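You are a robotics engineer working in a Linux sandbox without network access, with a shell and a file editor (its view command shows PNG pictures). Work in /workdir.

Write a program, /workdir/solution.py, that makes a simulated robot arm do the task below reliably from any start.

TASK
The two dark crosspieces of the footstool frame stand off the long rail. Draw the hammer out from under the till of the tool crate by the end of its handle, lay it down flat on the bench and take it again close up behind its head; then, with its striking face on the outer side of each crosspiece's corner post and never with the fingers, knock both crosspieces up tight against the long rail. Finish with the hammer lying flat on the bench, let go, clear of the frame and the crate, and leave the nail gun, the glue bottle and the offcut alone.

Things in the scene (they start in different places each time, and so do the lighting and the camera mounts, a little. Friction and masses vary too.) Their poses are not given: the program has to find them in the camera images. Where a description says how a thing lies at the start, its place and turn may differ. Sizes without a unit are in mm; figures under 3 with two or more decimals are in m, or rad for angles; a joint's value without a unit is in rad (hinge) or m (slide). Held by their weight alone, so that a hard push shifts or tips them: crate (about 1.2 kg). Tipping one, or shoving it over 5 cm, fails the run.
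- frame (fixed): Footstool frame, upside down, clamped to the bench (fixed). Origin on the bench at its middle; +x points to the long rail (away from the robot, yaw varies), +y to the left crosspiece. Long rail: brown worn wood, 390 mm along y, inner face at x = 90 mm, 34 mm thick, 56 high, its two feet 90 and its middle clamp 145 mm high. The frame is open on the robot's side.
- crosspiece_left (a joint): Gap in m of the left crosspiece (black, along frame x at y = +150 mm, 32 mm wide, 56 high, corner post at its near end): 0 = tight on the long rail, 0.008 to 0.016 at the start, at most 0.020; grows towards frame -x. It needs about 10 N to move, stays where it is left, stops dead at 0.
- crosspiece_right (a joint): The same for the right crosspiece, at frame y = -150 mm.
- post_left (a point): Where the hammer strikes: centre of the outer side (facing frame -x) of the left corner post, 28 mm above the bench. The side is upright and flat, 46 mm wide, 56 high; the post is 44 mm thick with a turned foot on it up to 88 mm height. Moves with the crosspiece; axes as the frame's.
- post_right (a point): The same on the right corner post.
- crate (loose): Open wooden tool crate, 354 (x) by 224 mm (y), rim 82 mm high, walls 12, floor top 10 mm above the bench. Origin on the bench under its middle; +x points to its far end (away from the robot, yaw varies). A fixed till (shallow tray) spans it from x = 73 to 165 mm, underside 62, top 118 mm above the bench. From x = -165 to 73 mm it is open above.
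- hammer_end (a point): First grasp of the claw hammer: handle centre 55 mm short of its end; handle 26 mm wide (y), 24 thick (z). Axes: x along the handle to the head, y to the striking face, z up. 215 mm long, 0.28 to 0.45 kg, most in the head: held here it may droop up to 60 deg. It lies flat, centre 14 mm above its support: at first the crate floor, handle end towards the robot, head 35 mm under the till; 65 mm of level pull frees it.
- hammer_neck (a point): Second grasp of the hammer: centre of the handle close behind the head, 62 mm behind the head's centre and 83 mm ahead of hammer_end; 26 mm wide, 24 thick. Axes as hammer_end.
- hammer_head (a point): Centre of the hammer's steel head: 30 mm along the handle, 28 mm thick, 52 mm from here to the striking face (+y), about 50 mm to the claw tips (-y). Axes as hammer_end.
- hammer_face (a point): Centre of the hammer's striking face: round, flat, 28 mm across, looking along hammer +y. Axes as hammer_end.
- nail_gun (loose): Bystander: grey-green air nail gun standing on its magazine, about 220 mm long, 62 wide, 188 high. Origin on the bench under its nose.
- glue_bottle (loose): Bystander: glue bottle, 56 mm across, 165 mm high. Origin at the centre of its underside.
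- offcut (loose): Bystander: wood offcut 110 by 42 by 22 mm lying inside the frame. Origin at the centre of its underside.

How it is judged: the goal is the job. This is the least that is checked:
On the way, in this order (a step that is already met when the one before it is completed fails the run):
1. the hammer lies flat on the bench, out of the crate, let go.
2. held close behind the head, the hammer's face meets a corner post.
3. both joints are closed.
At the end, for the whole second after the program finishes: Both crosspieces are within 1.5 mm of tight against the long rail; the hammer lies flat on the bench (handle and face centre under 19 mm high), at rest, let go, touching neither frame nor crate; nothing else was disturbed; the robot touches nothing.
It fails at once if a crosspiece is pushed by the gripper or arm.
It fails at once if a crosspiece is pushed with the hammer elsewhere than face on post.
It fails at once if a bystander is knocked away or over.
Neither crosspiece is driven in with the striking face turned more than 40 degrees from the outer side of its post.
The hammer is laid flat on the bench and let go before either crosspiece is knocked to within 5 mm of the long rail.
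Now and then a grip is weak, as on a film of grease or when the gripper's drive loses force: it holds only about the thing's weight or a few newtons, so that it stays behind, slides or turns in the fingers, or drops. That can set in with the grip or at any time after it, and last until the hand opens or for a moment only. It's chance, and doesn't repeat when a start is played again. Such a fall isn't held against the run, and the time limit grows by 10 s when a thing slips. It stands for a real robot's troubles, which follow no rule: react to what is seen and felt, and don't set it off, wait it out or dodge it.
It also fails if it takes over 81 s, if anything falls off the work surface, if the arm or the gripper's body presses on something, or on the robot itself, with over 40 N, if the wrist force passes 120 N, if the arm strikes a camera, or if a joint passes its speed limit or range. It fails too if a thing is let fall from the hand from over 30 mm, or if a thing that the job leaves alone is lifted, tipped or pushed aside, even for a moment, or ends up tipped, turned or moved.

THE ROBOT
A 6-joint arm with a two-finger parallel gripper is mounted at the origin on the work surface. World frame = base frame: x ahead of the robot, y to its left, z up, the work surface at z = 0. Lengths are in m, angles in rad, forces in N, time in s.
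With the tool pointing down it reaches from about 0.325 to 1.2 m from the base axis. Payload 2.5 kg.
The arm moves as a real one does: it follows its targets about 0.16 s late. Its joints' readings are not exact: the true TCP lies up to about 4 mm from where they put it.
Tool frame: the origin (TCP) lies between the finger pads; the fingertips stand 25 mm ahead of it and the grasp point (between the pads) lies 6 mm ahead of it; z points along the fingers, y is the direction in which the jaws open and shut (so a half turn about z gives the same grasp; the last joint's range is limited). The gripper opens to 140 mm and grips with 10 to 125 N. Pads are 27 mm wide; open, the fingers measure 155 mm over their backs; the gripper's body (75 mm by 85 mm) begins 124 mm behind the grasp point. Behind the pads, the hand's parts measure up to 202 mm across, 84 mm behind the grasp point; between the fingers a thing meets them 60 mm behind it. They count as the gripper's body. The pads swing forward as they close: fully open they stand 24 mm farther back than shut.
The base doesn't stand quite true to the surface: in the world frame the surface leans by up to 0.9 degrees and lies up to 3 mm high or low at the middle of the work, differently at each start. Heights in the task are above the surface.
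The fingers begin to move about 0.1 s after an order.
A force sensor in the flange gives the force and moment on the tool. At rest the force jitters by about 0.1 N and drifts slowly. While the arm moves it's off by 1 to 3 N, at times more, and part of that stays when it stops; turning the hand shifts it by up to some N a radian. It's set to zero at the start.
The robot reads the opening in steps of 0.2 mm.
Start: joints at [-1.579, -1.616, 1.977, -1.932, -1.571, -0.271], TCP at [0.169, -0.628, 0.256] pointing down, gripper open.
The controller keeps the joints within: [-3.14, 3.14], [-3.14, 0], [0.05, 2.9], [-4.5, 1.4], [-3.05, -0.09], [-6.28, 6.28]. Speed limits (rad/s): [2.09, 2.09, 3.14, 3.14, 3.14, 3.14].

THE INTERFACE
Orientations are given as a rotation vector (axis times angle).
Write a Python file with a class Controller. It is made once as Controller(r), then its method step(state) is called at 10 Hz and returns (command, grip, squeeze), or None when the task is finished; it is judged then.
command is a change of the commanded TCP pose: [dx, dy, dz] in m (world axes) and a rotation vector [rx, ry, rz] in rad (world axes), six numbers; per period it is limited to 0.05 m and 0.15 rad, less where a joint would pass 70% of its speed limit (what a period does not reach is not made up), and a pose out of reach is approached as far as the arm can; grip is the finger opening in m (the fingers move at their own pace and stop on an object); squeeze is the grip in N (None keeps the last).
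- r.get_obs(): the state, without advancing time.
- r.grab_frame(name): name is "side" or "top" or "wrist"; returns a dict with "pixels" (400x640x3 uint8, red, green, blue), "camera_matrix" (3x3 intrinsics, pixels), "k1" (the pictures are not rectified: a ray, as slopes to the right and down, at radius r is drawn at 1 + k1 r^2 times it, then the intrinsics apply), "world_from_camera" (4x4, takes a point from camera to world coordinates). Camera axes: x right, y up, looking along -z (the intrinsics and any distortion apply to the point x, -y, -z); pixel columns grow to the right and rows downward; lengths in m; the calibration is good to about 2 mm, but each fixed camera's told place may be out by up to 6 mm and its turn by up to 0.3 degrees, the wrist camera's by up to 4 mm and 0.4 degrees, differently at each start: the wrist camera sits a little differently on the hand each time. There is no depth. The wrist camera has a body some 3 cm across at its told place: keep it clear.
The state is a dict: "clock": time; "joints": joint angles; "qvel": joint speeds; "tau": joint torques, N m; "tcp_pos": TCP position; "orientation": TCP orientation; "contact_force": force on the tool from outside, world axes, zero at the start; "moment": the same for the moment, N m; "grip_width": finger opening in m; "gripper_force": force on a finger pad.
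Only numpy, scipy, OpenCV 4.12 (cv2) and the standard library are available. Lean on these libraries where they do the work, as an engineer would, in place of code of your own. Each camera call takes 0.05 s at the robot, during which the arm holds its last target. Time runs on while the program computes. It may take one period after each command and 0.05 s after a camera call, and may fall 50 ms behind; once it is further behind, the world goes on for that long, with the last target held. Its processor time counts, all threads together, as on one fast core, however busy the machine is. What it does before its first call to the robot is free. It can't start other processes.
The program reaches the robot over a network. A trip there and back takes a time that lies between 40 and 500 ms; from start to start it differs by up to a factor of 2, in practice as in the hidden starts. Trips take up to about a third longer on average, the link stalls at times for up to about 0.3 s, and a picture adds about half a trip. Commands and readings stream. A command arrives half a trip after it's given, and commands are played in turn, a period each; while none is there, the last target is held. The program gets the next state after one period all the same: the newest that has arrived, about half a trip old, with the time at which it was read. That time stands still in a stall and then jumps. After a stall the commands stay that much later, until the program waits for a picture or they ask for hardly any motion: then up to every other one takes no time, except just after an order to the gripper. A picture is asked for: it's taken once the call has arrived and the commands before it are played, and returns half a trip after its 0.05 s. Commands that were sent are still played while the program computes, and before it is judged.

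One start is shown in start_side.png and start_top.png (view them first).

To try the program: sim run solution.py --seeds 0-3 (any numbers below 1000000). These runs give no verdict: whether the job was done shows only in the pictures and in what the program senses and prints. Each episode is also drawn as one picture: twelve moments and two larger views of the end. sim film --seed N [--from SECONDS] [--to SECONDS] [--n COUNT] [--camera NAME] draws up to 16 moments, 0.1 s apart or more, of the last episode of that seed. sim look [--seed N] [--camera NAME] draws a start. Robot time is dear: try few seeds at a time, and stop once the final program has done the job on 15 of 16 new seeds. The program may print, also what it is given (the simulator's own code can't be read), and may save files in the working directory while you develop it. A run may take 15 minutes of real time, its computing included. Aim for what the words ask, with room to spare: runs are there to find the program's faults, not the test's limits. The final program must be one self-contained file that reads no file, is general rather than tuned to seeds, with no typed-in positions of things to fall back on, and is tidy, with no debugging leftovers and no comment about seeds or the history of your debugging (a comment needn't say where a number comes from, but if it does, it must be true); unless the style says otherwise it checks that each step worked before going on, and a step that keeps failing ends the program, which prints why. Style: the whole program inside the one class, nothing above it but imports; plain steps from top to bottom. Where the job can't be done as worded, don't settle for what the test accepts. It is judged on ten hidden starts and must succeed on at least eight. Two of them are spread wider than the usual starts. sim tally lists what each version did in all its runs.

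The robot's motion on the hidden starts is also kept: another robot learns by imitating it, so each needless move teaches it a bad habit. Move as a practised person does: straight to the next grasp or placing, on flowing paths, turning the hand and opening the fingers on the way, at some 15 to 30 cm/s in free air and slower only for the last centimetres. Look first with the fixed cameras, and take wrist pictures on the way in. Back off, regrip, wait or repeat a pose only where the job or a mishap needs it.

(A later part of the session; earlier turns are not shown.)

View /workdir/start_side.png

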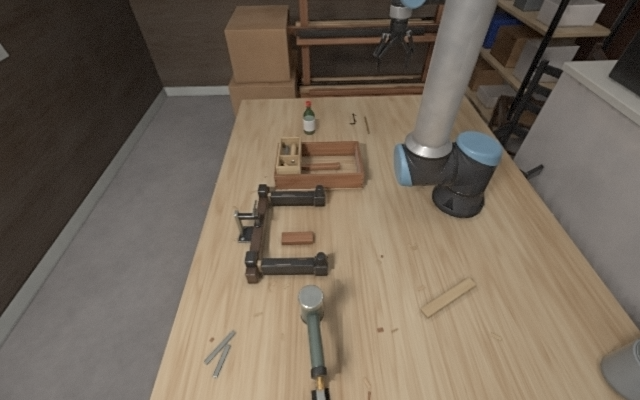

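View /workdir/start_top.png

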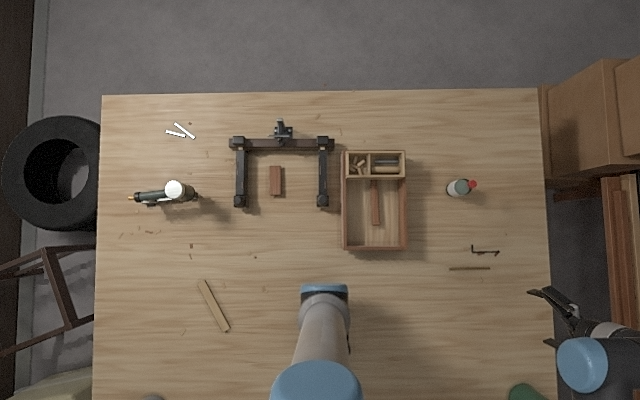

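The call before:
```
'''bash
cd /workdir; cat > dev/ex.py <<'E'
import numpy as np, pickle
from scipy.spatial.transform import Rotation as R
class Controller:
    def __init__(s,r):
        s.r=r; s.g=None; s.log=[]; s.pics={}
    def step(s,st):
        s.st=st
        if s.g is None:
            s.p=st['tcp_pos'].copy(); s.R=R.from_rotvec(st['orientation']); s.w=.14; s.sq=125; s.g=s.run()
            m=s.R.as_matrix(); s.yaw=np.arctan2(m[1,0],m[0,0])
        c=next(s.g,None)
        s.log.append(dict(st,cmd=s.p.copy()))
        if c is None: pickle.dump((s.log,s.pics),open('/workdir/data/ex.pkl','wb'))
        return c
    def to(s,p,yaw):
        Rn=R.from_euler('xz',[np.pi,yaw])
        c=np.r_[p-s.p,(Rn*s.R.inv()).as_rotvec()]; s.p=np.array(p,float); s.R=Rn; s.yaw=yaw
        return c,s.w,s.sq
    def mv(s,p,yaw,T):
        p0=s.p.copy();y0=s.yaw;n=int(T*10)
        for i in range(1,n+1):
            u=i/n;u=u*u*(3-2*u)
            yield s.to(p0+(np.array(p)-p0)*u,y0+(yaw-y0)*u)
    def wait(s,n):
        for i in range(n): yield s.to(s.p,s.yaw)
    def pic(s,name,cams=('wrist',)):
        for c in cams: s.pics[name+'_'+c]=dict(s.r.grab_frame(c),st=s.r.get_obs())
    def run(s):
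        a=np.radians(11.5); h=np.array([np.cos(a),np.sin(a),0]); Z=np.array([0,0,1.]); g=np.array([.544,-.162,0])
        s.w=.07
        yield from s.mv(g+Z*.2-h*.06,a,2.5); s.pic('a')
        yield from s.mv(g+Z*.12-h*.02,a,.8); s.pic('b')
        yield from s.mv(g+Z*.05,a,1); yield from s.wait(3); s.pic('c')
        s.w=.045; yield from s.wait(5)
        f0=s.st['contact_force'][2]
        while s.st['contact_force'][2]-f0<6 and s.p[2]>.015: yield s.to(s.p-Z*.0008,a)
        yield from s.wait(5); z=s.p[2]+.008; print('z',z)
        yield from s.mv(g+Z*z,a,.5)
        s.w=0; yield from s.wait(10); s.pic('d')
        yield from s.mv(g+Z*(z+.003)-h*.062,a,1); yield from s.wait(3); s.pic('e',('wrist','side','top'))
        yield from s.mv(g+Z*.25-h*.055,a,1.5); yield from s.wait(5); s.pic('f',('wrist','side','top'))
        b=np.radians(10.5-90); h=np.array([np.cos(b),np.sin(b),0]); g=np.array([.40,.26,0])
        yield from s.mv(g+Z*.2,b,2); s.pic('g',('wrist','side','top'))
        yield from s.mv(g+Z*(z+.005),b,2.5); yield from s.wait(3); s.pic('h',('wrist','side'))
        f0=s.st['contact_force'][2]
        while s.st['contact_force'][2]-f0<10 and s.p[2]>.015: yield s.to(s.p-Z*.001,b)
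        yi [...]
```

View /workdir/pics/m.png

```text
seed 0: ran (35.47 s)
  peaks (forces smoothed over 0.04 s; joint_speed as a share of its limit): {'wrist_N': 85.86, 'joint_speed': 0.6}
  printed:
    z 0.04279999999999996
seed 0 drawn, picture: /workdir/pics/film_21_0.png
1 run
0.00 [ 170.3 -625.6  255.9] [ 168.8 -627.7  256.2] [0. 0. 0.] [-0. -0.  0.] 140.1 0
0.06 [ 174.6 -619.4  255.2] [ 168.9 -627.7  256.2] [0.1 0.  0. ] [-0. -0.  0.] 140.1 0
0.16 [ 181.4 -609.7  254. ] [ 169.1 -627.4  256.2] [-0.8 -0.2 -0.3] [-0.05  0.04  0.  ] 137.6 0
0.26 [ 190.6 -596.6  252.3] [ 170.5 -625.4  255.9] [-0.8 -0.3 -0.6] [-0.08  0.06 -0.  ] 113.5 0
0.36 [ 201.7 -580.5  250.4] [ 174.  -620.4  255.3] [-1.2  0.1 -0. ] [-0.08  0.07 -0.  ] 88.6 0
0.46 [ 214.8 -561.8  248. ] [ 179.9 -611.9  254.2] [-1.9 -1.1 -0.1] [-0.1   0.12 -0.01] 70.2 0
0.56 [ 229.4 -540.9  245.5] [ 187.9 -600.7  252.9] [-2.3  0.1 -0.8] [-0.08  0.11 -0.01] 70.0 0
0.67 [ 245.3 -518.   242.6] [ 198.8 -585.2  251. ] [-2.4 -0.3  0.1] [-0.08  0.11 -0.01] 70.0 0
0.76 [ 262.3 -493.6  239.6] [ 210.  -569.3  249.1] [-4.4 -1.8  0.5] [-0.08  0.13  0.  ] 70.0 0
0.87 [ 280.2 -468.   236.4] [ 225.1 -547.9  246.5] [-3.5 -1.  -0.8] [-0.06  0.13  0.  ] 70.0 0
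0.96 [ 298.7 -441.5  233.1] [ 239.2 -527.8  244. ] [-4.5 -0.9 -0.7] [-0.04  0.14  0.01] 70.0 0
1.07 [ 317.5 -414.4  229.8] [ 257.2 -502.2  240.8] [-4.6  0.5 -0.1] [-0.06  0.15  0.01] 70.0 0
1.16 [ 336.5 -387.2  226.4] [ 273.3 -479.3  238. ] [-4.8 -0.6  0.1] [-0.05  0.18  0.02] 70.0 0
1.27 [ 355.4 -360.2  223.1] [ 293.1 -451.2  234.5] [-6.3 -0.7 -0.3] [-0.05  0.2   0.02] 70.0 0
1.36 [ 373.8 -333.7  219.8] [ 310.2 -426.8  231.4] [-6.6  0.9 -1.2] [-0.04  0.22  0.03] 70.0 0
1.46 [ 391.7 -308.   216.6] [ 329.1 -399.8  228.1] [-6.8 -2.  -0.9] [-0.07  0.22  0.03] 70.0 0
1.57 [ 408.8 -283.6  213.6] [ 349.4 -370.6  224.4] [-8.7 -1.9 -0.3] [-0.07  0.26  0.05] 70.0 0
1.66 [ 424.7 -260.8  210.8] [ 366.4 -346.3  221.4] [-8.2 -2.2  0.3] [-0.06  0.29  0.06] 70.0 0
1.77 [ 439.3 -239.8  208.2] [ 385.9 -318.3  217.9] [-9.1 -1.7 -1.2] [-0.1   0.27  0.06] 70.0 0
1.86 [ 452.3 -221.1  205.8] [ 401.6 -295.6  215.1] [-8.4 -4.3 -0.5] [-0.09  0.29  0.07] 70.0 0
1.96 [ 463.5 -205.1  203.9] [ 417.8 -272.1  212.1] [-8.8 -4.9 -0.4] [-0.1   0.3   0.08] 70.0 0
2.06 [ 472.6 -192.   202.2] [ 432.8 -250.4  209.4] [-10.   -4.6  -0.4] [-0.13  0.32  0.09] 70.0 0
2.16 [ 479.5 -182.2  201. ] [ 446.3 -230.8  207. ] [-10.6  -4.8  -0.8] [-0.14  0.29  0.08] 70.0 0
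2.27 [ 483.7 -176.1  200.3] [ 459.  -212.3  204.7] [-10.9  -5.1   0.4] [-0.14  0.33  0.1 ] 70.0 0
2.36 [ 485.2 -174.   200. ] [ 467.9 -199.3  203.1] [-11.1  -5.4  -0.8] [-0.15  0.31  0.1 ] 70.0 0
2.47 [ 486.9 -173.6  196.6] [ 476.2 -187.3  201.6] [-10.4  -5.8  -0.2] [-0.15  0.3   0.1 ] 70.0 0
2.75 [ 491.3 -172.7  187.5] [ 484.7 -174.7  200.1] [-11.2  -6.8  -0.5] [-0.22  0.35  0.11] 70.0 0
2.85 [ 497.6 -171.4  174.7] [ 485.4 -174.2  199.4] [-11.3  -7.5   0.2] [-0.25  0.38  0.11] 70.0 0
2.94 [ 504.8 -170.   160. ] [ 487.1 -173.8  196.5] [-10.3  -6.3   1. ] [-0.22  0.39  0.1 ] 70.0 0
3.04 [ 512.  -168.5  145.3] [ 490.8 -173.1  189.3] [-11.   -6.1   1.5] [-0.21  0.39  0.1 ] 70.0 0
3.15 [ 518.3 -167.2  132.5] [ 496.7 -171.9  177.3] [-10.9  -6.5  -0. ] [-0.23  0.38  0.11] 70.0 0
3.24 [ 522.7 -166.3  123.4] [ 502.7 -170.7  164.9] [-10.8  -6.9   0.6] [-0.23  0.37  0.1 ] 70.0 0
3.35 [ 524.4 -166.   120. ] [ 510.1 -169.2  149.8] [-11.2  -7.8   0.3] [-0.24  0.35  0.11] 70.0 0
3.44 [ 525.  -165.9  118. ] [ 515.6 -167.9  138. ] [-11.1  -6.6   0.4] [-0.22  0.34  0.11] 70.0 0
3.71 [ 526.4 -165.6  112.7] [ 523.6 -166.1  121.3] [-10.8  -6.7  -0.4] [-0.22  0.33  0.1 ] 70.0 0
3.81 [ 528.6 -165.1  104.9] [ 524.3 -166.   120.1] [-11.   -7.   -0.2] [-0.24  0.35  0.11] 70.0 0
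3.91 [ 531.3 -164.6   95.4] [ 525.  -165.9  118.1] [-10.7  -6.4   0.2] [-0.22  0.36  0.11] 70.0 0
4.01 [ 534.2 -164.    85. ] [ 526.3 -165.7  113.7] [-10.9  -5.9   0.4] [-0.22  0.37  0.11] 70.0 0
4.11 [ 537.1 -163.4   74.6] [ 528.2 -165.4  106.9] [-10.5  -6.9   0.9] [-0.24  0.36  0.1 ] 70.0 0
4.21 [ 539.8 -162.9   65.1] [ 530.7 -164.9   98.3] [-10.1  -6.7   0.4] [-0.22  0.34  0.1 ] 70.0 0
4.31 [ 542.  -162.4   57.3] [ 533.4 -164.3   88.6] [-10.8  -6.7  -0.6] [-0.23  0.36  0.1 ] 70.0 0
4.41 [ 543.5 -162.1   52. ] [ 536.1 -163.7   78.5] [-11.5  -5.8  -0. ] [-0.22  0.36  0.11] 70.0 0
4.51 [ 544. -162.   50.] [ 538.8 -163.2   69. ] [-10.7  -6.9  -0.2] [-0.23  0.35  0.11] 70.0 0
4.61 [ 544. -162.   50.] [ 541.  -162.6   60.8] [-11.3  -6.1  -0.1] [-0.22  0.37  0.11] 70.0 0
4.71 [ 544. -162.   50.] [ 542.6 -162.3   54.9] [-10.7  -6.8   0.5] [-0.21  0.32  0.1 ] 70.0 0
4.81 [ 544. -162.   50.] [ 543.4 -162.1   51.7] [-11.1  -6.9  -0.3] [-0.22  0.35  0.11] 70.0 0
4.92 [ 544. -162.   50.] [ 543.8 -162.    50.5] [-10.6  -6.4   0. ] [-0.22  0.35  0.1 ] 70.0 0
5.19 [ 544. -162.   50.] [ 544. -162.   50.] [-11.1  -6.8  -0. ] [-0.23  0.36  0.11] 70.0 0
5.30 [ 544. -162.   50.] [ 544. -162.   50.] [-11.   -6.6  -0.3] [-0.24  0.35  0.1 ] 65.9 0
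5.40 [ 544. -162.   50.] [ 544. -162.   50.] [-11.2  -6.5  -0.2] [-0.23  0.35  0.11] 45.4 0
5.49 [ 544. -162.   50.] [ 544. -162.   50.] [-11.   -6.8   0.1] [-0.23  0.36  0.11] 44.9 0
5.59 [ 544.  -162.    49.2] [ 544. -162.   50.] [-11.4  -6.7  -0.1] [-0.23  0.36  0.11] 44.9 0
5.70 [ 544.  -162.    48.4] [ 544. -162.   50.] [-11.3  -6.5  -0. ] [-0.23  0.37  0.1 ] 44.9 0
5.80 [ 544.  -162.    47.6] [ 544.  -162.    49.9] [-11.2  -6.5  -0.1] [-0.22  0.36  0.11] 44.9 0
5.89 [ 544.  -162.    46.8] [ 544.  -162.    49.4] [-11.   -6.7   0.1] [-0.22  0.34  0.1 ] 44.9 0
5.99 [ 544. -162.   46.] [ 544.  -162.    48.7] [-10.7  -6.2   0.1] [-0.22  0.36  0.1 ] 44.9 0
6.10 [ 544.  -162.    45.2] [ 544.  -162.    47.8] [-10.8  -5.8  -0.1] [-0.21  0.35  0.1 ] 44.9 0
6.19 [ 544.  -162.    44.4] [ 544.  -162.    47.1] [-10.6  -6.6  -0.2] [-0.22  0.35  0.1 ] 44.9 0
6.29 [ 544.  -162.    43.6] [ 544.  -162.    46.3] [-10.7  -6.7  -0.1] [-0.22  0.34  0.11] 44.9 0
6.39 [ 544.  -162.    42.8] [ 544.  -162.    45.5] [-10.4  -6.7   0.2] [-0.22  0.34  0.1 ] 44.9 0
6.49 [ 544. -162.   42.] [ 544.  -162.    44.7] [-10.8  -6.5   0.2] [-0.21  0.35  0.1 ] 44.9 0
6.59 [ 544.  -162.    41.2] [ 544.  -162.    43.9] [-10.9  -6.4   0.1] [-0.22  0.35  0.1 ] 44.9 0
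6.69 [ 544.  -162.    40.4] [ 544.  -162.    43.1] [-10.5  -6.1   0.3] [-0.21  0.35  0.1 ] 44.9 0
6.79 [ 544.  -162.    39.6] [ 544.  -162.    42.3] [-11.2  -6.3   0.1] [-0.22  0.37  0.11] 44.9 0
6.89 [ 544.  -162.    38.8] [ 544.  -162.    41.5] [-10.9  -6.3   0.6] [-0.2   0.36  0.1 ] 44.9 0
6.99 [ 544. -162.   38.] [ 544.  -162.    40.7] [-10.9  -6.3   0.2] [-0.21  0.36  0.1 ] 44.9 0
7.09 [ 544.  -162.    37.2] [ 544. -162.   40.] [-11.4  -6.1   0.1] [-0.21  0.36  0.1 ] 44.9 0
7.19 [ 544.  -162.    36.4] [ 544.  -162.    39.2] [-10.7  -6.1   0.5] [-0.2   0.34  0.11] 44.9 0
7.29 [ 544.  -162.    35.6] [ 544.  -162.    38.4] [-10.8  -6.3  -0.2] [-0.22  0.35  0.11] 44.9 0
7.39 [ 544.  -162.    34.8] [ 544.  -162.    37.6] [-10.6  -6.7   0.4] [-0.23  0.34  0.1 ] 44.9 0
7.49 [ 544.  -162.    34.8] [ 544.  -162.    36.8] [-14.   -5.3  11.6] [0.33 1.57 0.12] 44.9 6
7.59 [ 544.  -162.    34.8] [ 544.2 -162.2   36.6] [-31.1   3.3  45.9] [3.83 7.9  0.14] 45.1 23
7.70 [ 544.  -162.    34.8] [ 544.3 -162.3   36.5] [-42.4   8.7  69.1] [ 6.08 12.04  0.15] 45.1 34
7.79 [ 544.  -162.    34.8] [ 544.3 -162.3   36.4] [-45.   10.1  73.9] [ 6.6  13.04  0.15] 45.1 37
7.89 [ 544.  -162.    34.8] [ 544.3 -162.3   36.4] [-45.7  10.3  75.6] [ 6.76 13.35  0.15] 45.1 38
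7.99 [ 544.  -162.    35.6] [ 544.3 -162.3   36.4] [-46.   10.3  75.9] [ 6.8  13.43  0.15] 45.1 38
8.09 [ 544.  -162.    37.6] [ 544.3 -162.3   36.4] [-46.1  10.6  76.1] [ 6.81 13.46  0.15] 45.1 38
8.19 [ 544. -162.   40.] [ 544.3 -162.3   36.5] [-42.5   8.9  68.1] [ 6.15 12.17  0.14] 45.1 34
8.29 [ 544. -162.   42.] [ 544.1 -162.1   36.7] [-26.6   1.4  31.7] [3.08 6.26 0.17] 45.1 16
8.40 [ 544.  -162.    42.8] [ 544.  -162.    37.4] [-10.9  -6.6  -0. ] [-0.22  0.36  0.1 ] 44.9 0
8.50 [ 544.  -162.    42.8] [ 544.  -162.    39.2] [-10.2  -6.2  -0.4] [-0.22  0.33  0.1 ] 44.9 0
8.59 [ 544.  -162.    42.8] [ 544.  -162.    40.9] [-10.8  -6.5  -0.8] [-0.23  0.35  0.1 ] 44.9 0
8.69 [ 544.  -162.    42.8] [ 544.1 -162.    42.1] [-11.   -6.6  -0.5] [-0.24  0.35  0.11] 44.1 0
8.79 [ 544.  -162.    42.8] [ 544.2 -162.2   42.8] [-15.2  -9.3  18.5] [-0.97  2.02 -0.41] 22.5 77
8.89 [ 544.  -162.    42.8] [ 544.5 -162.5   43.3] [-9.9 -8.1  3.8] [-0.88  0.02 -0.1 ] 20.3 123
8.99 [ 544.  -162.    42.8] [ 544.5 -162.5   43.3] [-9.5 -8.3  3.1] [-0.94 -0.12 -0.07] 20.3 123
9.10 [ 544.  -162.    42.8] [ 544.5 -162.5   43.3] [-9.4 -8.2  2.9] [-0.96 -0.16 -0.07] 20.3 123
9.19 [ 544.  -162.    42.8] [ 544.5 -162.5   43.3] [-9.5 -8.6  2.9] [-0.97 -0.17 -0.07] 20.3 123
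9.29 [ 544.  -162.    42.8] [ 544.5 -162.5   43.3] [-9.1 -8.5  2.7] [-0.97 -0.17 -0.07] 20.3 123
9.39 [ 544.  -162.    42.8] [ 544.5 -162.5   43.3] [-9.5 -8.2  2.9] [-0.97 -0.17 -0.07] 20.3 123
9.45 [ 542.3 -162.3   42.9] [ 544.5 -162.5   43.3] [-9.3 -8.5  2.7] [-0.97 -0.17 -0.07] 20.3 123
9.77 [ 537.7 -163.3   43.1] [ 544.5 -162.5   43.3] [-9.5 -8.5  3. ] [-0.97 -0.17 -0.07] 20.3 123
9.88 [ 530.9 -164.7   43.4] [ 544.2 -162.5   43.3] [-8.3 -6.7  2.8] [-0.36 -0.48 -0.  ] 20.3 122
9.97 [ 522.6 -166.4   43.9] [ 542.7 -162.7   43.3] [-8.8 -6.7  1.5] [-0.15 -0.42  0.08] 20.3 122
10.07 [ 513.6 -168.2   44.3] [ 538.7 -163.3   43.3] [-8.2 -5.9 -0.9] [-0.17 -0.18  0.08] 20.2 122
10.17 [ 504.6 -170.    44.7] [ 532.7 -164.4   43.4] [-9.1 -5.7 -2.1] [-0.21 -0.    0.09] 20.2 122
10.28 [ 496.4 -171.7   45.2] [ 524.3 -166.    43.7] [-9.8 -7.2 -2.8] [-0.28  0.28  0.09] 20.2 122
10.37 [ 489.6 -173.1   45.5] [ 516.5 -167.5   44. ] [-10.   -6.8  -3.8] [-0.29  0.52  0.1 ] 20.2 122
10.47 [ 484.9 -174.    45.7] [ 507.2 -169.3   44.4] [-9.7 -6.  -4.2] [-0.32  0.75  0.1 ] 20.2 122
10.57 [ 483.2 -174.4   45.8] [ 499.8 -170.8   44.7] [-10.3  -7.   -4.7] [-0.37  0.91  0.1 ] 20.2 122
10.67 [ 483.2 -174.4   45.8] [ 492.8 -172.2   45.1] [-9.8 -6.9 -3.9] [-0.39  0.91  0.09] 20.2 122
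10.77 [ 483.2 -174.4   45.8] [ 487.5 -173.2   45.2] [-11.4  -6.6  -4.6] [-0.38  0.98  0.11] 20.2 122
10.87 [ 483.2 -174.4   45.8] [ 484.5 -173.8   45.4] [-11.1  -6.5  -4.6] [-0.37  0.96  0.1 ] 20.2 122
10.97 [ 483.3 -174.3   48.4] [ 483.3 -174.    45.4] [-10.3  -6.2  -5.2] [-0.37  0.89  0.1 ] 20.2 122
11.58 [ 483.6 -174.3   55.7] [ 482.8 -174.1   45.4] [-10.5  -6.6  -5.5] [-0.37  0.88  0.11] 20.2 122
11.68 [ 484.  -174.2   67. ] [ 482.8 -174.    45.8] [-10.3  -6.6  -5.4] [-0.37  0.89  0.1 ] 20.2 122
11.78 [ 484.4 -174.1   81.6] [ 482.8 -174.    48.2] [-9.9 -6.8 -6. ] [-0.37  0.9   0.1 ] 20.2 122
11.89 [ 485.  -174.    98.7] [ 483.  -174.    54.7] [-10.   -7.3  -6.4] [-0.38  0.9   0.1 ] 20.2 122
11.99 [ 485.7 -173.9  117.7] [ 483.4 -174.    64.2] [-10.6  -6.5  -6.3] [-0.38  0.91  0.11] 20.2 122
12.08 [ 486.3 -173.7  137.7] [ 483.9 -173.9   75.9] [-10.6  -6.3  -5.7] [-0.36  0.92  0.11] 20.2 122
12.18 [ 487.  -173.6  158.1] [ 484.5 -173.9   91.4] [-10.4  -6.4  -5.8] [-0.37  0.9   0.11] 20.2 122
12.28 [ 487.7 -173.5  178.1] [ 485.2 -173.9  109.2] [-10.5  -6.6  -5.9] [-0.39  0.89  0.1 ] 20.2 122
12.39 [ 488.3 -173.3  197.1] [ 486.  -173.8  130.1] [-11.5  -5.9  -6.6] [-0.38  0.9   0.11] 20.2 122
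12.48 [ 488.9 -173.2  214.2] [ 486.7 -173.7  148.5] [-10.6  -5.6  -4.7] [-0.37  0.85  0.1 ] 20.2 122
12.59 [ 489.4 -173.1  228.8] [ 487.5 -173.6  170. ] [-11.3  -5.8  -5.3] [-0.36  0.89  0.11] 20.2 122
12.68 [ 489.8 -173.   240.1] [ 488.1 -173.5  187.6] [-11.2  -7.3  -5.2] [-0.38  0.88  0.12] 20.2 122
12.78 [ 490.  -173.   247.4] [ 488.6 -173.4  205.3] [-11.2  -6.5  -4.5] [-0.37  0.86  0.11] 20.2 122
12.88 [ 490.1 -173.   250. ] [ 489.1 -173.2  220.8] [-11.3  -6.   -4.5] [-0.36  0.86  0.11] 20.2 122
12.98 [ 490.1 -173.   250. ] [ 489.5 -173.1  233.4] [-10.7  -6.9  -4.4] [-0.37  0.86  0.11] 20.2 122
13.09 [ 490.1 -173.   250. ] [ 489.8 -173.   242.8] [-10.6  -6.2  -4.7] [-0.37  0.86  0.1 ] 20.2 122
13.19 [ 490.1 -173.   250. ] [ 489.9 -172.9  247.3] [-10.6  -6.4  -4.4] [-0.36  0.86  0.11] 20.2 122
13.29 [ 490.1 -173.   250. ] [ 489.8 -172.9  248.9] [-11.1  -7.2  -5.5] [-0.4   0.89  0.11] 20.2 122
13.38 [ 490.1 -173.   250. ] [ 489.8 -172.8  249.3] [-11.2  -6.9  -5.5] [-0.39  0.89  0.11] 20.2 122
13.48 [ 489.5 -169.8  249.6] [ 489.8 -172.8  249.4] [-11.7  -6.5  -5.3] [-0.37  0.92  0.12] 20.2 122
14.10 [ 487.6 -160.8  248.6] [ 489.8 -172.8  249.5] [-11.7  -6.6  -5. ] [-0.37  0.91  0.12] 20.2 122
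14.21 [ 484.6 -146.7  247. ] [ 489.6 -172.2  249.4] [-11.  -7.  -5.] [-0.43  0.89  0.11] 20.2 122
14.30 [ 480.7 -127.9  244.8] [ 489.1 -169.4  249.1] [-10.6  -7.4  -4.7] [-0.51  0.86  0.1 ] 20.2 122
14.40 [ 476.  -105.3  242.2] [ 487.6 -162.   248.3] [-9.6 -8.7 -4.7] [-0.52  0.83  0.08] 20.2 122
14.50 [470.6 -79.4 239.2] [ 485.2 -150.3  246.9] [-10.2  -6.2  -3.8] [-0.44  0.85  0.09] 20.2 122
14.60 [464.7 -51.  235.9] [ 482.  -134.1  245.1] [-9.9 -6.2 -4.5] [-0.4   0.82  0.08] 20.2 122
14.70 [458.4 -20.6 232.4] [ 477.9 -113.5  242.7] [-9.8 -5.9 -5.1] [-0.32  0.83  0.08] 20.2 122
14.80 [451.8  11.2 228.7] [473.  -89.3 240. ] [-9.6 -5.2 -3.7] [-0.22  0.81  0.07] 20.2 122
14.91 [445.1  43.5 225. ] [467.1 -59.9 236.6] [-10.   -5.3  -5.9] [-0.12  0.78  0.06] 20.2 122
15.00 [438.3  75.9 221.3] [461.6 -32.9 233.5] [-8.8 -3.8 -5.8] [-0.01  0.76  0.06] 20.2 122
15.10 [431.7 107.6 217.6] [455.3  -2.  229.9] [-8.  -1.2 -4. ] [0.09 0.72 0.05] 20.2 122
15.20 [425.4 138.  214.1] [448.8  29.8 226.2] [-6.6 -2.5 -5. ] [0.18 0.67 0.04] 20.2 122
15.31 [419.5 166.5 210.8] [441.6  64.5 222.2] [-6.8 -1.  -5.7] [0.28 0.59 0.03] 20.2 122
15.41 [414.1 192.3 207.8] [435.   96.1 218.5] [-4.8 -1.4 -3.6] [0.37 0.55 0.02] 20.2 122
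15.50 [409.4 215.  205.2] [429.1 124.2 215.3] [-3.6 -0.7 -4.1] [0.45 0.48 0.01] 20.2 122
15.60 [405.5 233.7 203. ] [422.9 153.1 211.9] [-2.5 -0.6 -4.4] [0.53 0.42 0.01] 20.2 122
15.70 [402.5 247.9 201.4] [417.2 179.8 208.9] [-2.4  0.6 -4.3] [0.6  0.35 0.  ] 20.2 122
15.80 [400.7 256.9 200.4] [412.1 203.6 206.1] [-1.2  0.9 -4.9] [ 0.63  0.3  -0.01] 20.2 122
15.90 [400. 260. 200.] [407.7 223.7 203.8] [-0.3  0.8 -5.3] [ 0.68  0.25 -0.01] 20.2 122
16.01 [400.  260.  199.3] [403.9 240.8 201.8] [-0.8  0.9 -3.9] [ 0.72  0.2  -0.02] 20.2 122
16.62 [400.  260.  197.2] [399.7 260.  199.6] [ 0.5 -0.3 -5. ] [ 0.56  0.06 -0.  ] 20.2 123
16.73 [400. 260. 194.] [399.7 260.  199.5] [ 0.6 -0.  -5.1] [ 0.56  0.07 -0.  ] 20.2 123
16.82 [400.  260.  189.6] [399.7 260.  198.9] [ 0.9 -0.2 -4.6] [ 0.55  0.06 -0.01] 20.2 123
16.93 [400.  260.  184.2] [399.7 260.  197.2] [ 1.1 -0.7 -4.6] [ 0.54  0.05 -0.  ] 20.2 123
17.02 [400.  260.  177.9] [399.7 260.  194.4] [ 0.2  0.1 -3.4] [0.57 0.06 0.  ] 20.2 123
17.13 [400.  260.  170.9] [399.7 260.  190. ] [ 0.3  0.1 -3.5] [ 0.56  0.07 -0.  ] 20.2 123
17.23 [400.  260.  163.2] [399.7 260.  185.4] [ 0.5 -0.6 -4.4] [ 0.55  0.07 -0.  ] 20.2 123
17.32 [400. 260. 155.] [399.7 260.  179.5] [ 0.1 -0.1 -4.6] [ 0.54  0.07 -0.01] 20.2 123
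17.43 [400.  260.  146.4] [399.7 260.  172.8] [-0.   0.  -4.7] [0.56 0.07 0.  ] 20.2 123
17.52 [400.  260.  137.5] [399.7 260.  165.4] [ 0.1  0.9 -5.3] [0.57 0.09 0.  ] 20.2 123
17.63 [400.  260.  128.5] [399.7 260.  156.8] [ 0.5  0.8 -5.1] [0.57 0.07 0.01] 20.2 123
17.73 [400.  260.  119.3] [399.7 260.  149. ] [-0.3  0.4 -4.8] [0.58 0.07 0.  ] 20.2 123
17.83 [400.  260.  110.3] [399.7 260.  139.5] [ 0.6  0.5 -4.4] [0.58 0.07 0.  ] 20.2 123
17.93 [400.  260.  101.4] [399.7 260.  130.6] [ 0.6  0.4 -3.5] [ 0.57  0.05 -0.  ] 20.2 123
18.03 [400.  260.   92.8] [399.7 260.  121.5] [ 0.4  0.1 -3.9] [0.57 0.05 0.01] 20.2 123
18.12 [400.  260.   84.6] [399.7 260.  113.2] [ 0.4  0.3 -4.8] [0.59 0.07 0.  ] 20.2 123
18.23 [400.  260.   76.9] [399.7 260.  103.6] [-0.2 -1.  -4.6] [ 0.56  0.08 -0.  ] 20.2 123
18.32 [400.  260.   69.9] [399.7 260.   95.7] [ 0.7 -0.5 -3.9] [ 0.55  0.06 -0.  ] 20.2 123
18.43 [400.  260.   63.6] [399.7 260.   87.4] [-0.2  0.3 -3.8] [ 0.57  0.08 -0.  ] 20.2 123
18.53 [400.  260.   58.2] [399.7 260.   78.9] [ 0.3  0.1 -3.6] [ 0.59  0.07 -0.  ] 20.2 123
18.62 [400.  260.   53.8] [399.7 260.   72.4] [-0.3  1.3 -5.6] [0.6  0.09 0.  ] 20.2 123
18.73 [400.  260.   50.6] [399.6 260.   65.6] [ 0.2  0.4 -4.7] [0.58 0.09 0.01] 20.2 123
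18.83 [400.  260.   48.5] [399.6 260.   60.1] [ 0.3  0.8 -4.5] [0.58 0.07 0.  ] 20.2 123
18.93 [400.  260.   47.8] [399.6 260.   55.8] [ 1.  -0.2 -4.5] [ 0.57  0.05 -0.  ] 20.2 123
19.02 [400.  260.   47.8] [399.6 260.   52.2] [ 0.6 -0.3 -4.7] [0.57 0.06 0.  ] 20.2 123
19.12 [400.  260.   47.8] [399.5 260.   49.6] [ 0.3 -0.  -4.3] [ 0.6   0.08 -0.  ] 20.2 123
19.23 [400.  260.   47.8] [399.6 260.   48.2] [ 0.5  0.6 -4.3] [0.6  0.06 0.01] 20.2 123
19.32 [400.  260.   46.8] [399.6 260.   47.7] [ 0.3  0.4 -4.9] [0.58 0.07 0.01] 20.2 123
19.77 [400.  260.   45.8] [399.6 260.   47.5] [ 0.2  0.3 -4.6] [ 0.58  0.07 -0.  ] 20.2 123
19.88 [400.  260.   44.8] [399.6 260.   47.3] [ 0.2  0.4 -4.5] [0.58 0.07 0.01] 20.2 123
19.98 [400.  260.   43.8] [399.6 260.   46.7] [ 0.3 -0.  -4.3] [0.58 0.07 0.01] 20.2 123
20.08 [400.  260.   42.8] [399.6 260.   45.7] [ 0.4  0.8 -4.6] [0.61 0.07 0.01] 20.2 123
20.18 [400.  260.   41.8] [399.6 260.   44.8] [ 0.5  0.2 -4.3] [0.57 0.06 0.01] 20.2 123
20.27 [400.  260.   40.8] [399.6 260.   43.9] [ 0.6 -0.4 -4.8] [0.57 0.07 0.  ] 20.2 123
20.38 [400.  260.   39.8] [399.6 260.   42.9] [ 0.5 -0.6 -4.5] [ 0.56  0.07 -0.  ] 20.2 123
20.48 [400.  260.   38.8] [399.6 260.   41.9] [ 1.2 -0.1 -4.6] [0.56 0.04 0.  ] 20.2 123
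20.57 [400.  260.   37.8] [399.6 260.   40.9] [ 1.  -0.  -4.5] [ 0.57  0.05 -0.  ] 20.2 123
20.68 [400.  260.   36.8] [399.6 260.   39.9] [ 1.   0.  -4.9] [0.57 0.06 0.01] 20.2 123
20.77 [400.  260.   35.8] [399.6 260.   38.9] [ 0.4  0.2 -4.2] [0.58 0.05 0.  ] 20.2 123
20.88 [400.  260.   34.8] [399.6 260.   37.9] [ 0.4 -0.2 -4.2] [0.57 0.07 0.  ] 20.2 123
20.98 [400.  260.   33.8] [399.6 260.   36.9] [ 0.3  0.2 -3.9] [ 0.52  0.09 -0.01] 20.2 123
21.08 [400.  260.   33.8] [400.1 260.1  36.2] [-8.1 -2.9 21.4] [-0.36  2.73  0.02] 20.2 125
21.18 [400.  260.   33.8] [400.9 260.2  36.1] [-15.5  -4.6  44.1] [-1.03  5.23  0.02] 20.2 128
21.28 [400.  260.   33.8] [401.7 260.4  36. ] [-19.8  -5.1  60.1] [-1.48  7.04  0.01] 20.3 129
21.38 [400.  260.   33.8] [402.  260.5  35.9] [-21.   -5.9  63.7] [-1.6  7.4  0. ] 20.3 130
21.48 [400.  260.   33.8] [402.  260.5  35.9] [-22.5  -6.2  66.5] [-1.78  8.01  0.02] 20.3 130
21.58 [400.  260.   33.8] [402.  260.5  35.7] [3.3 1.1 5. ] [ 0.77 -1.25  0.05] 24.6 36
21.68 [400.  260.   33.8] [400.2 260.1  34.1] [ 0.3  0.2 -0.8] [ 0.01  0.   -0.  ] 46.7 0
21.77 [400.  260.   33.8] [400.  260.   33.9] [ 0.7  0.4 -0.3] [ 0.03 -0.06  0.  ] 60.0 0
21.88 [400.  260.   33.8] [400.  260.   33.8] [ 0.7  0.2 -0.5] [ 0.03 -0.05  0.01] 60.0 0
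21.98 [400.4 257.7  36.2] [400.  260.   33.8] [0.8 0.5 0.1] [ 0.02 -0.05  0.01] 60.0 0
22.27 [401.6 251.5  42.8] [400.  260.   33.8] [0.8 0.6 0. ] [ 0.03 -0.05  0.01] 60.0 0
22.36 [403.3 242.4  52.4] [400.  259.6  34.1] [ 0.5  1.1 -0. ] [ 0.06 -0.04  0.01] 60.0 0
22.46 [405.3 231.3  64.1] [400.4 257.5  36.3] [ 0.3  1.2 -0.8] [ 0.08 -0.03 -0.  ] 60.0 0
22.56 [407.6 219.2  76.9] [401.3 252.8  41.3] [ 0.5  0.2 -1.3] [ 0.08 -0.03 -0.01] 60.0 0
22.66 [409.8 207.1  89.7] [402.7 245.3  49.2] [-0.2  0.5 -0.7] [ 0.07 -0.03  0.  ] 60.0 0
22.76 [411.9 196.  101.4] [404.7 235.5  59.6] [-0.4  0.8  0.3] [ 0.07 -0.03  0.  ] 60.0 0
22.86 [413.6 186.9 111. ] [406.9 224.2  71.5] [ 1.4  1.2 -1.3] [ 0.05 -0.03  0.01] 60.0 0
22.96 [414.7 180.7 117.6] [409.2 212.6  83.9] [-0.4  0.3 -1.2] [-0.01 -0.05 -0.  ] 60.0 0
23.07 [415.1 178.4 120. ] [411.5 200.5  96.7] [-0.1  0.1  0.5] [-0.01 -0.06  0.01] 60.0 0
23.16 [415.1 178.4 117.7] [413.1 191.8 106. ] [-0.5  0.7 -0.2] [-0.02 -0.03  0.01] 60.0 0
23.78 [415.1 178.4 111.3] [415.1 178.4 120. ] [ 0.5 -0.1 -0.4] [ 0.01 -0.04  0.  ] 60.0 0
23.88 [415.1 178.4 102. ] [415.2 178.4 119.7] [ 0.4  0.  -0.5] [ 0.   -0.04 -0.  ] 60.0 0
23.98 [415.1 178.4  90.7] [415.2 178.4 117.7] [0.6 0.  0.1] [ 0.02 -0.05  0.01] 60.0 0
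24.06 [415.1 178.4  78.4] [415.3 178.4 114.5] [ 0.2 -0.1 -0.4] [ 0.   -0.03 -0.  ] 60.0 0
24.06 [415.1 178.4  66.1] [415.3 178.4 114.5] [ 0.2 -0.1 -0.4] [ 0.   -0.03 -0.  ] 60.0 0
24.06 [415.1 178.4  54.8] [415.3 178.4 114.5] [ 0.2 -0.1 -0.4] [ 0.   -0.03 -0.  ] 60.0 0
24.39 [415.1 178.4  45.5] [415.  178.4  92.2] [-0.  -0.   0.8] [ 0.   -0.02 -0.  ] 60.0 0
24.48 [415.1 178.4  39.1] [415.4 178.4  87.9] [-0.2  0.1  0.8] [ 0.02 -0.03  0.  ] 60.0 0
24.58 [415.1 178.4  36.8] [415.5 178.4  78.6] [ 0.5 -0.   1.4] [ 0.01 -0.05 -0.01] 60.0 0
24.68 [415.1 178.4  36.8] [415.3 178.4  67.4] [-0.1  0.8  0.6] [ 0.02 -0.05  0.  ] 60.0 0
24.79 [415.1 178.4  36.8] [415.3 178.4  55.8] [-0.4 -0.4  0.2] [ 0.01 -0.04  0.  ] 60.0 0
24.88 [415.1 178.4  36.8] [415.2 178.4  47.5] [ 0.   0.4 -0.2] [ 0.01 -0.02 -0.  ] 60.0 0
24.98 [415.1 178.4  36.8] [415.1 178.4  41.3] [ 0.6 -0.5 -0.2] [-0.   -0.06 -0.  ] 60.0 0
25.08 [415.1 178.4  36.8] [415.  178.4  38.3] [ 0.3  0.6 -0.9] [ 0.02 -0.04  0.  ] 60.0 0
25.18 [415.1 178.4  36.8] [415.  178.4  37.2] [ 0.3  0.1 -0.4] [ 0.02 -0.04  0.01] 60.0 0
25.28 [415.1 178.4  36.8] [415.1 178.4  36.9] [ 0.3 -0.2 -0. ] [ 0.01 -0.04  0.  ] 52.2 0
25.39 [415.1 178.4  36.8] [415.4 178.4  37. ] [-13.3  -6.3  22. ] [-1.61  5.1   0.31] 25.4 14
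25.48 [415.1 178.4  36.8] [416.1 178.4  37.6] [-5.2  0.7 21.4] [ 0.2   1.95 -0.01] 19.8 123
25.58 [415.1 178.4  36.8] [416.1 178.4  37.6] [-5.1  0.7 21.1] [ 0.19  1.96 -0.  ] 19.8 123
25.68 [415.1 178.4  36.8] [416.1 178.4  37.7] [-5.3  0.8 21.2] [ 0.18  1.98 -0.01] 19.8 123
25.79 [415.1 178.4  36.8] [416.1 178.4  37.6] [-5.3  0.5 21.4] [ 0.18  1.97 -0.01] 19.8 123
25.88 [415.1 178.4  36.8] [416.1 178.5  37.6] [-5.2  0.6 21.4] [ 0.18  1.98 -0.  ] 19.8 123
25.98 [415.1 178.4  38.3] [416.1 178.5  37.6] [-5.3  0.7 21.6] [ 0.18  1.98 -0.01] 19.8 123
26.32 [415.1 178.4  41.7] [416.1 178.5  37.6] [-5.5  0.5 21.5] [ 0.18  1.98 -0.01] 19.8 123
26.43 [415.1 178.4  45.9] [416.  178.4  37.7] [2.6 0.5 2.8] [ 0.27 -0.88  0.04] 19.8 123
26.52 [415.1 178.4  49.3] [415.1 178.4  38.3] [ 0.2  0.5 -5.5] [ 0.22  0.06 -0.  ] 19.8 123
26.62 [415.1 178.4  50.8] [414.7 178.4  40.7] [ 0.  -0.3 -5.8] [ 0.18  0.04 -0.  ] 19.8 123
26.73 [414.6 182.5  50.8] [414.7 178.4  44.2] [ 0.4 -0.5 -5.3] [ 0.18  0.01 -0.  ] 19.8 123
26.82 [413.1 193.7  50.8] [414.8 178.4  47.4] [-0.  -0.6 -5. ] [0.17 0.   0.  ] 19.8 123
26.92 [410.9 210.7  50.8] [414.7 179.   49.3] [ 0.4 -0.5 -5.4] [ 0.08  0.   -0.  ] 19.8 123
26.92 [408.2 231.9  50.8] [414.7 179.   49.3] [ 0.4 -0.5 -5.4] [ 0.08  0.   -0.  ] 19.8 123
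27.13 [405.1 256.1  50.8] [413.4 189.5  50.4] [ 0.4  0.2 -4.8] [ 0.33  0.03 -0.01] 19.8 123
27.23 [401.7 281.7  50.8] [412.9 192.6  50.5] [ 0.9 -1.4 -5.3] [-0.07 -0.03  0.  ] 19.8 123
27.32 [398.4 307.2  50.8] [412.2 198.9  50.5] [ 1.4 -1.4 -5.2] [-0.15 -0.04 -0.01] 19.8 123
27.43 [395.3 331.4  50.8] [410.3 214.7  50.5] [ 0.5 -1.9 -4.3] [-0.04 -0.02 -0.  ] 19.8 123
27.52 [392.5 352.7  50.8] [408.1 233.   50.6] [ 1.1 -0.7 -4.6] [ 0.05 -0.02 -0.01] 19.8 123
27.63 [390.3 369.6  50.8] [405.1 258.2  50.7] [ 0.1 -0.3 -4.1] [ 0.14  0.   -0.  ] 19.8 123
27.73 [388.9 380.9  50.8] [402.2 280.9  50.7] [-0.6 -0.5 -5.2] [ 0.17  0.02 -0.01] 19.8 123
27.82 [388.4 384.9  50.8] [399.  305.7  50.7] [ 0.7  0.3 -4.9] [ 0.27  0.01 -0.  ] 19.8 123
27.93 [388.4 384.9  50.8] [395.9 329.1  50.7] [ 0.2 -0.7 -5.5] [0.31 0.04 0.  ] 19.8 123
28.02 [388.4 384.9  50.8] [393.1 349.8  50.7] [ 1.2  0.7 -4.4] [ 0.37  0.01 -0.01] 19.8 123
28.12 [388.4 384.9  50.8] [390.8 366.3  50.6] [ 0.3  1.8 -4.4] [0.46 0.05 0.  ] 19.8 123
28.23 [389.8 385.2  50.8] [389.2 377.1  50.6] [-0.1  0.7 -4.8] [ 0.42  0.04 -0.  ] 19.8 123
29.17 [391.3 385.5  50.8] [388.  384.8  50.5] [ 1.  -0.4 -5.1] [ 0.19 -0.01  0.  ] 19.8 123
29.27 [392.8 385.7  50.8] [388.3 384.8  50.5] [ 0.9 -0.4 -5. ] [ 0.19  0.02 -0.01] 19.8 123
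29.36 [394.3 386.   50.8] [389.2 385.   50.5] [ 0.5 -0.5 -4.7] [ 0.2   0.01 -0.  ] 19.8 123
29.46 [395.7 386.3  50.8] [390.5 385.2  50.5] [ 0.2 -0.  -5.2] [ 0.19  0.01 -0.  ] 19.8 123
29.56 [397.2 386.6  50.8] [391.9 385.5  50.5] [-0.4  0.2 -5.2] [ 0.22  0.03 -0.  ] 19.8 123
29.66 [398.7 386.8  50.8] [393.4 385.8  50.5] [ 0.4 -0.3 -5.4] [ 0.2   0.01 -0.01] 19.8 123
29.76 [400.2 387.1  50.8] [394.8 386.   50.5] [-0.   0.6 -4.6] [0.22 0.02 0.01] 19.8 123
29.87 [401.6 387.4  50.8] [396.4 386.3  50.5] [-0.3  0.2 -4.8] [ 0.22  0.02 -0.  ] 19.8 123
29.96 [403.1 387.7  50.8] [397.8 386.6  50.5] [-0.1  0.4 -4.8] [ 0.21  0.03 -0.01] 19.8 123
30.07 [404.6 387.9  50.8] [399.4 386.9  50.5] [ 0.3 -0.6 -4.9] [ 0.19  0.01 -0.01] 19.8 123
30.15 [406.1 388.2  50.8] [400.6 387.1  50.5] [-0.1  0.  -4.4] [0.21 0.01 0.01] 19.8 123
30.15 [407.5 388.5  50.8] [400.6 387.1  50.5] [-0.1  0.  -4.4] [0.21 0.01 0.01] 19.8 123
30.36 [409.  388.7  50.8] [403.5 387.6  50.5] [ 0.5 -0.2 -5.4] [ 0.21 -0.03  0.  ] 19.8 123
30.46 [410.5 389.   50.8] [404.1 387.7  50.5] [ 0.4 -0.3 -4.9] [ 0.2   0.03 -0.01] 19.8 123
30.56 [412.  389.3  50.8] [404.9 387.9  50.5] [-0.1 -0.5 -4.8] [ 0.19  0.03 -0.  ] 19.8 123
30.66 [413.4 389.6  50.8] [406.2 388.1  50.5] [ 0.  -0.2 -4.6] [ 0.21  0.02 -0.  ] 19.8 123
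30.76 [414.9 389.8  50.8] [407.7 388.4  50.5] [-1.4  0.2 -3.7] [ 0.21  0.46 -0.08] 19.8 123
30.86 [416.4 390.1  50.8] [408.4 388.5  50.1] [-8.9 -0.4 -2.9] [-0.03  3.01 -0.56] 19.8 123
30.96 [417.9 390.4  50.8] [409.4 388.7  49.8] [-10.7  -1.4  -2.3] [-0.27  3.44 -0.66] 19.8 123
31.06 [419.3 390.7  50.8] [410.8 388.9  49.8] [-10.1  -1.4  -2.8] [-0.31  3.4  -0.66] 19.8 123
31.17 [420.8 390.9  50.8] [412.4 389.2  49.8] [-9.9 -1.1 -2.7] [-0.31  3.38 -0.67] 19.8 123
31.27 [422.3 391.2  50.8] [413.9 389.5  49.8] [-9.4 -1.1 -3.5] [-0.33  3.37 -0.66] 19.8 123
31.36 [423.8 391.5  50.8] [415.3 389.7  49.8] [-10.   -1.3  -2.7] [-0.36  3.38 -0.67] 19.8 123
31.46 [425.2 391.8  50.8] [416.7 390.   49.8] [-10.6  -1.1  -2.5] [-0.37  3.39 -0.67] 19.8 123
31.56 [426.7 392.   50.8] [418.2 390.3  49.8] [-10.4  -1.4  -2.5] [-0.38  3.39 -0.67] 19.8 123
31.66 [428.2 392.3  50.8] [419.7 390.6  49.8] [-10.   -1.4  -2.7] [-0.42  3.38 -0.68] 19.8 123
31.76 [429.7 392.6  50.8] [421.2 390.8  49.8] [-10.4  -1.1  -2.5] [-0.43  3.38 -0.67] 19.8 123
31.86 [431.1 392.8  50.8] [422.  391.   49.5] [-18.3  -1.3  -1.4] [-0.4   6.25 -1.12] 19.8 123
31.97 [431.1 392.8  50.8] [422.6 391.1  48.9] [-26.7  -1.9  -0.1] [-0.63  8.98 -1.48] 19.8 124
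32.06 [431.1 392.8  50.8] [423.1 391.2  48.4] [-33.8  -1.8   1.8] [-0.84 11.32 -1.77] 19.8 124
32.16 [431.1 392.8  50.8] [423.7 391.3  47.9] [-41.2  -2.6   3.3] [-1.06 13.86 -2.1 ] 19.8 125
32.26 [431.1 392.8  50.8] [424.2 391.4  47.4] [-47.6  -2.8   4. ] [-1.22 16.1  -2.39] 19.8 125
32.36 [431.1 392.8  50.8] [424.4 391.4  47.1] [-50.1  -3.    4.9] [-1.36 16.96 -2.51] 19.8 126
32.46 [428.  392.3  50.8] [424.5 391.4  47. ] [-51.   -3.    4.9] [-1.4  17.2  -2.55] 19.8 126
33.11 [420.  390.8  50.8] [424.5 391.4  47. ] [-51.7  -3.3   5.5] [-1.41 17.35 -2.58] 19.8 126
33.21 [409.7 388.9  50.8] [424.2 391.3  47.1] [-45.6  -3.9   3.1] [-1.64 15.58 -2.39] 19.8 125
33.32 [399.4 387.   50.8] [422.7 390.7  47.8] [-19.   -7.6  -7. ] [-2.29  7.06 -1.45] 19.7 124
33.41 [391.5 385.5  50.8] [419.8 390.4  49.5] [ 2.8  0.2 -4.5] [ 0.29 -0.43  0.03] 19.7 124
33.52 [388.4 384.9  50.8] [411.7 389.2  50.5] [ 0.7  0.2 -4.8] [ 0.23 -0.06  0.01] 19.7 124
33.61 [388.4 384.9  50.8] [403.  387.6  50.5] [ 1.6  0.3 -4.5] [ 0.2   0.01 -0.  ] 19.7 124
```

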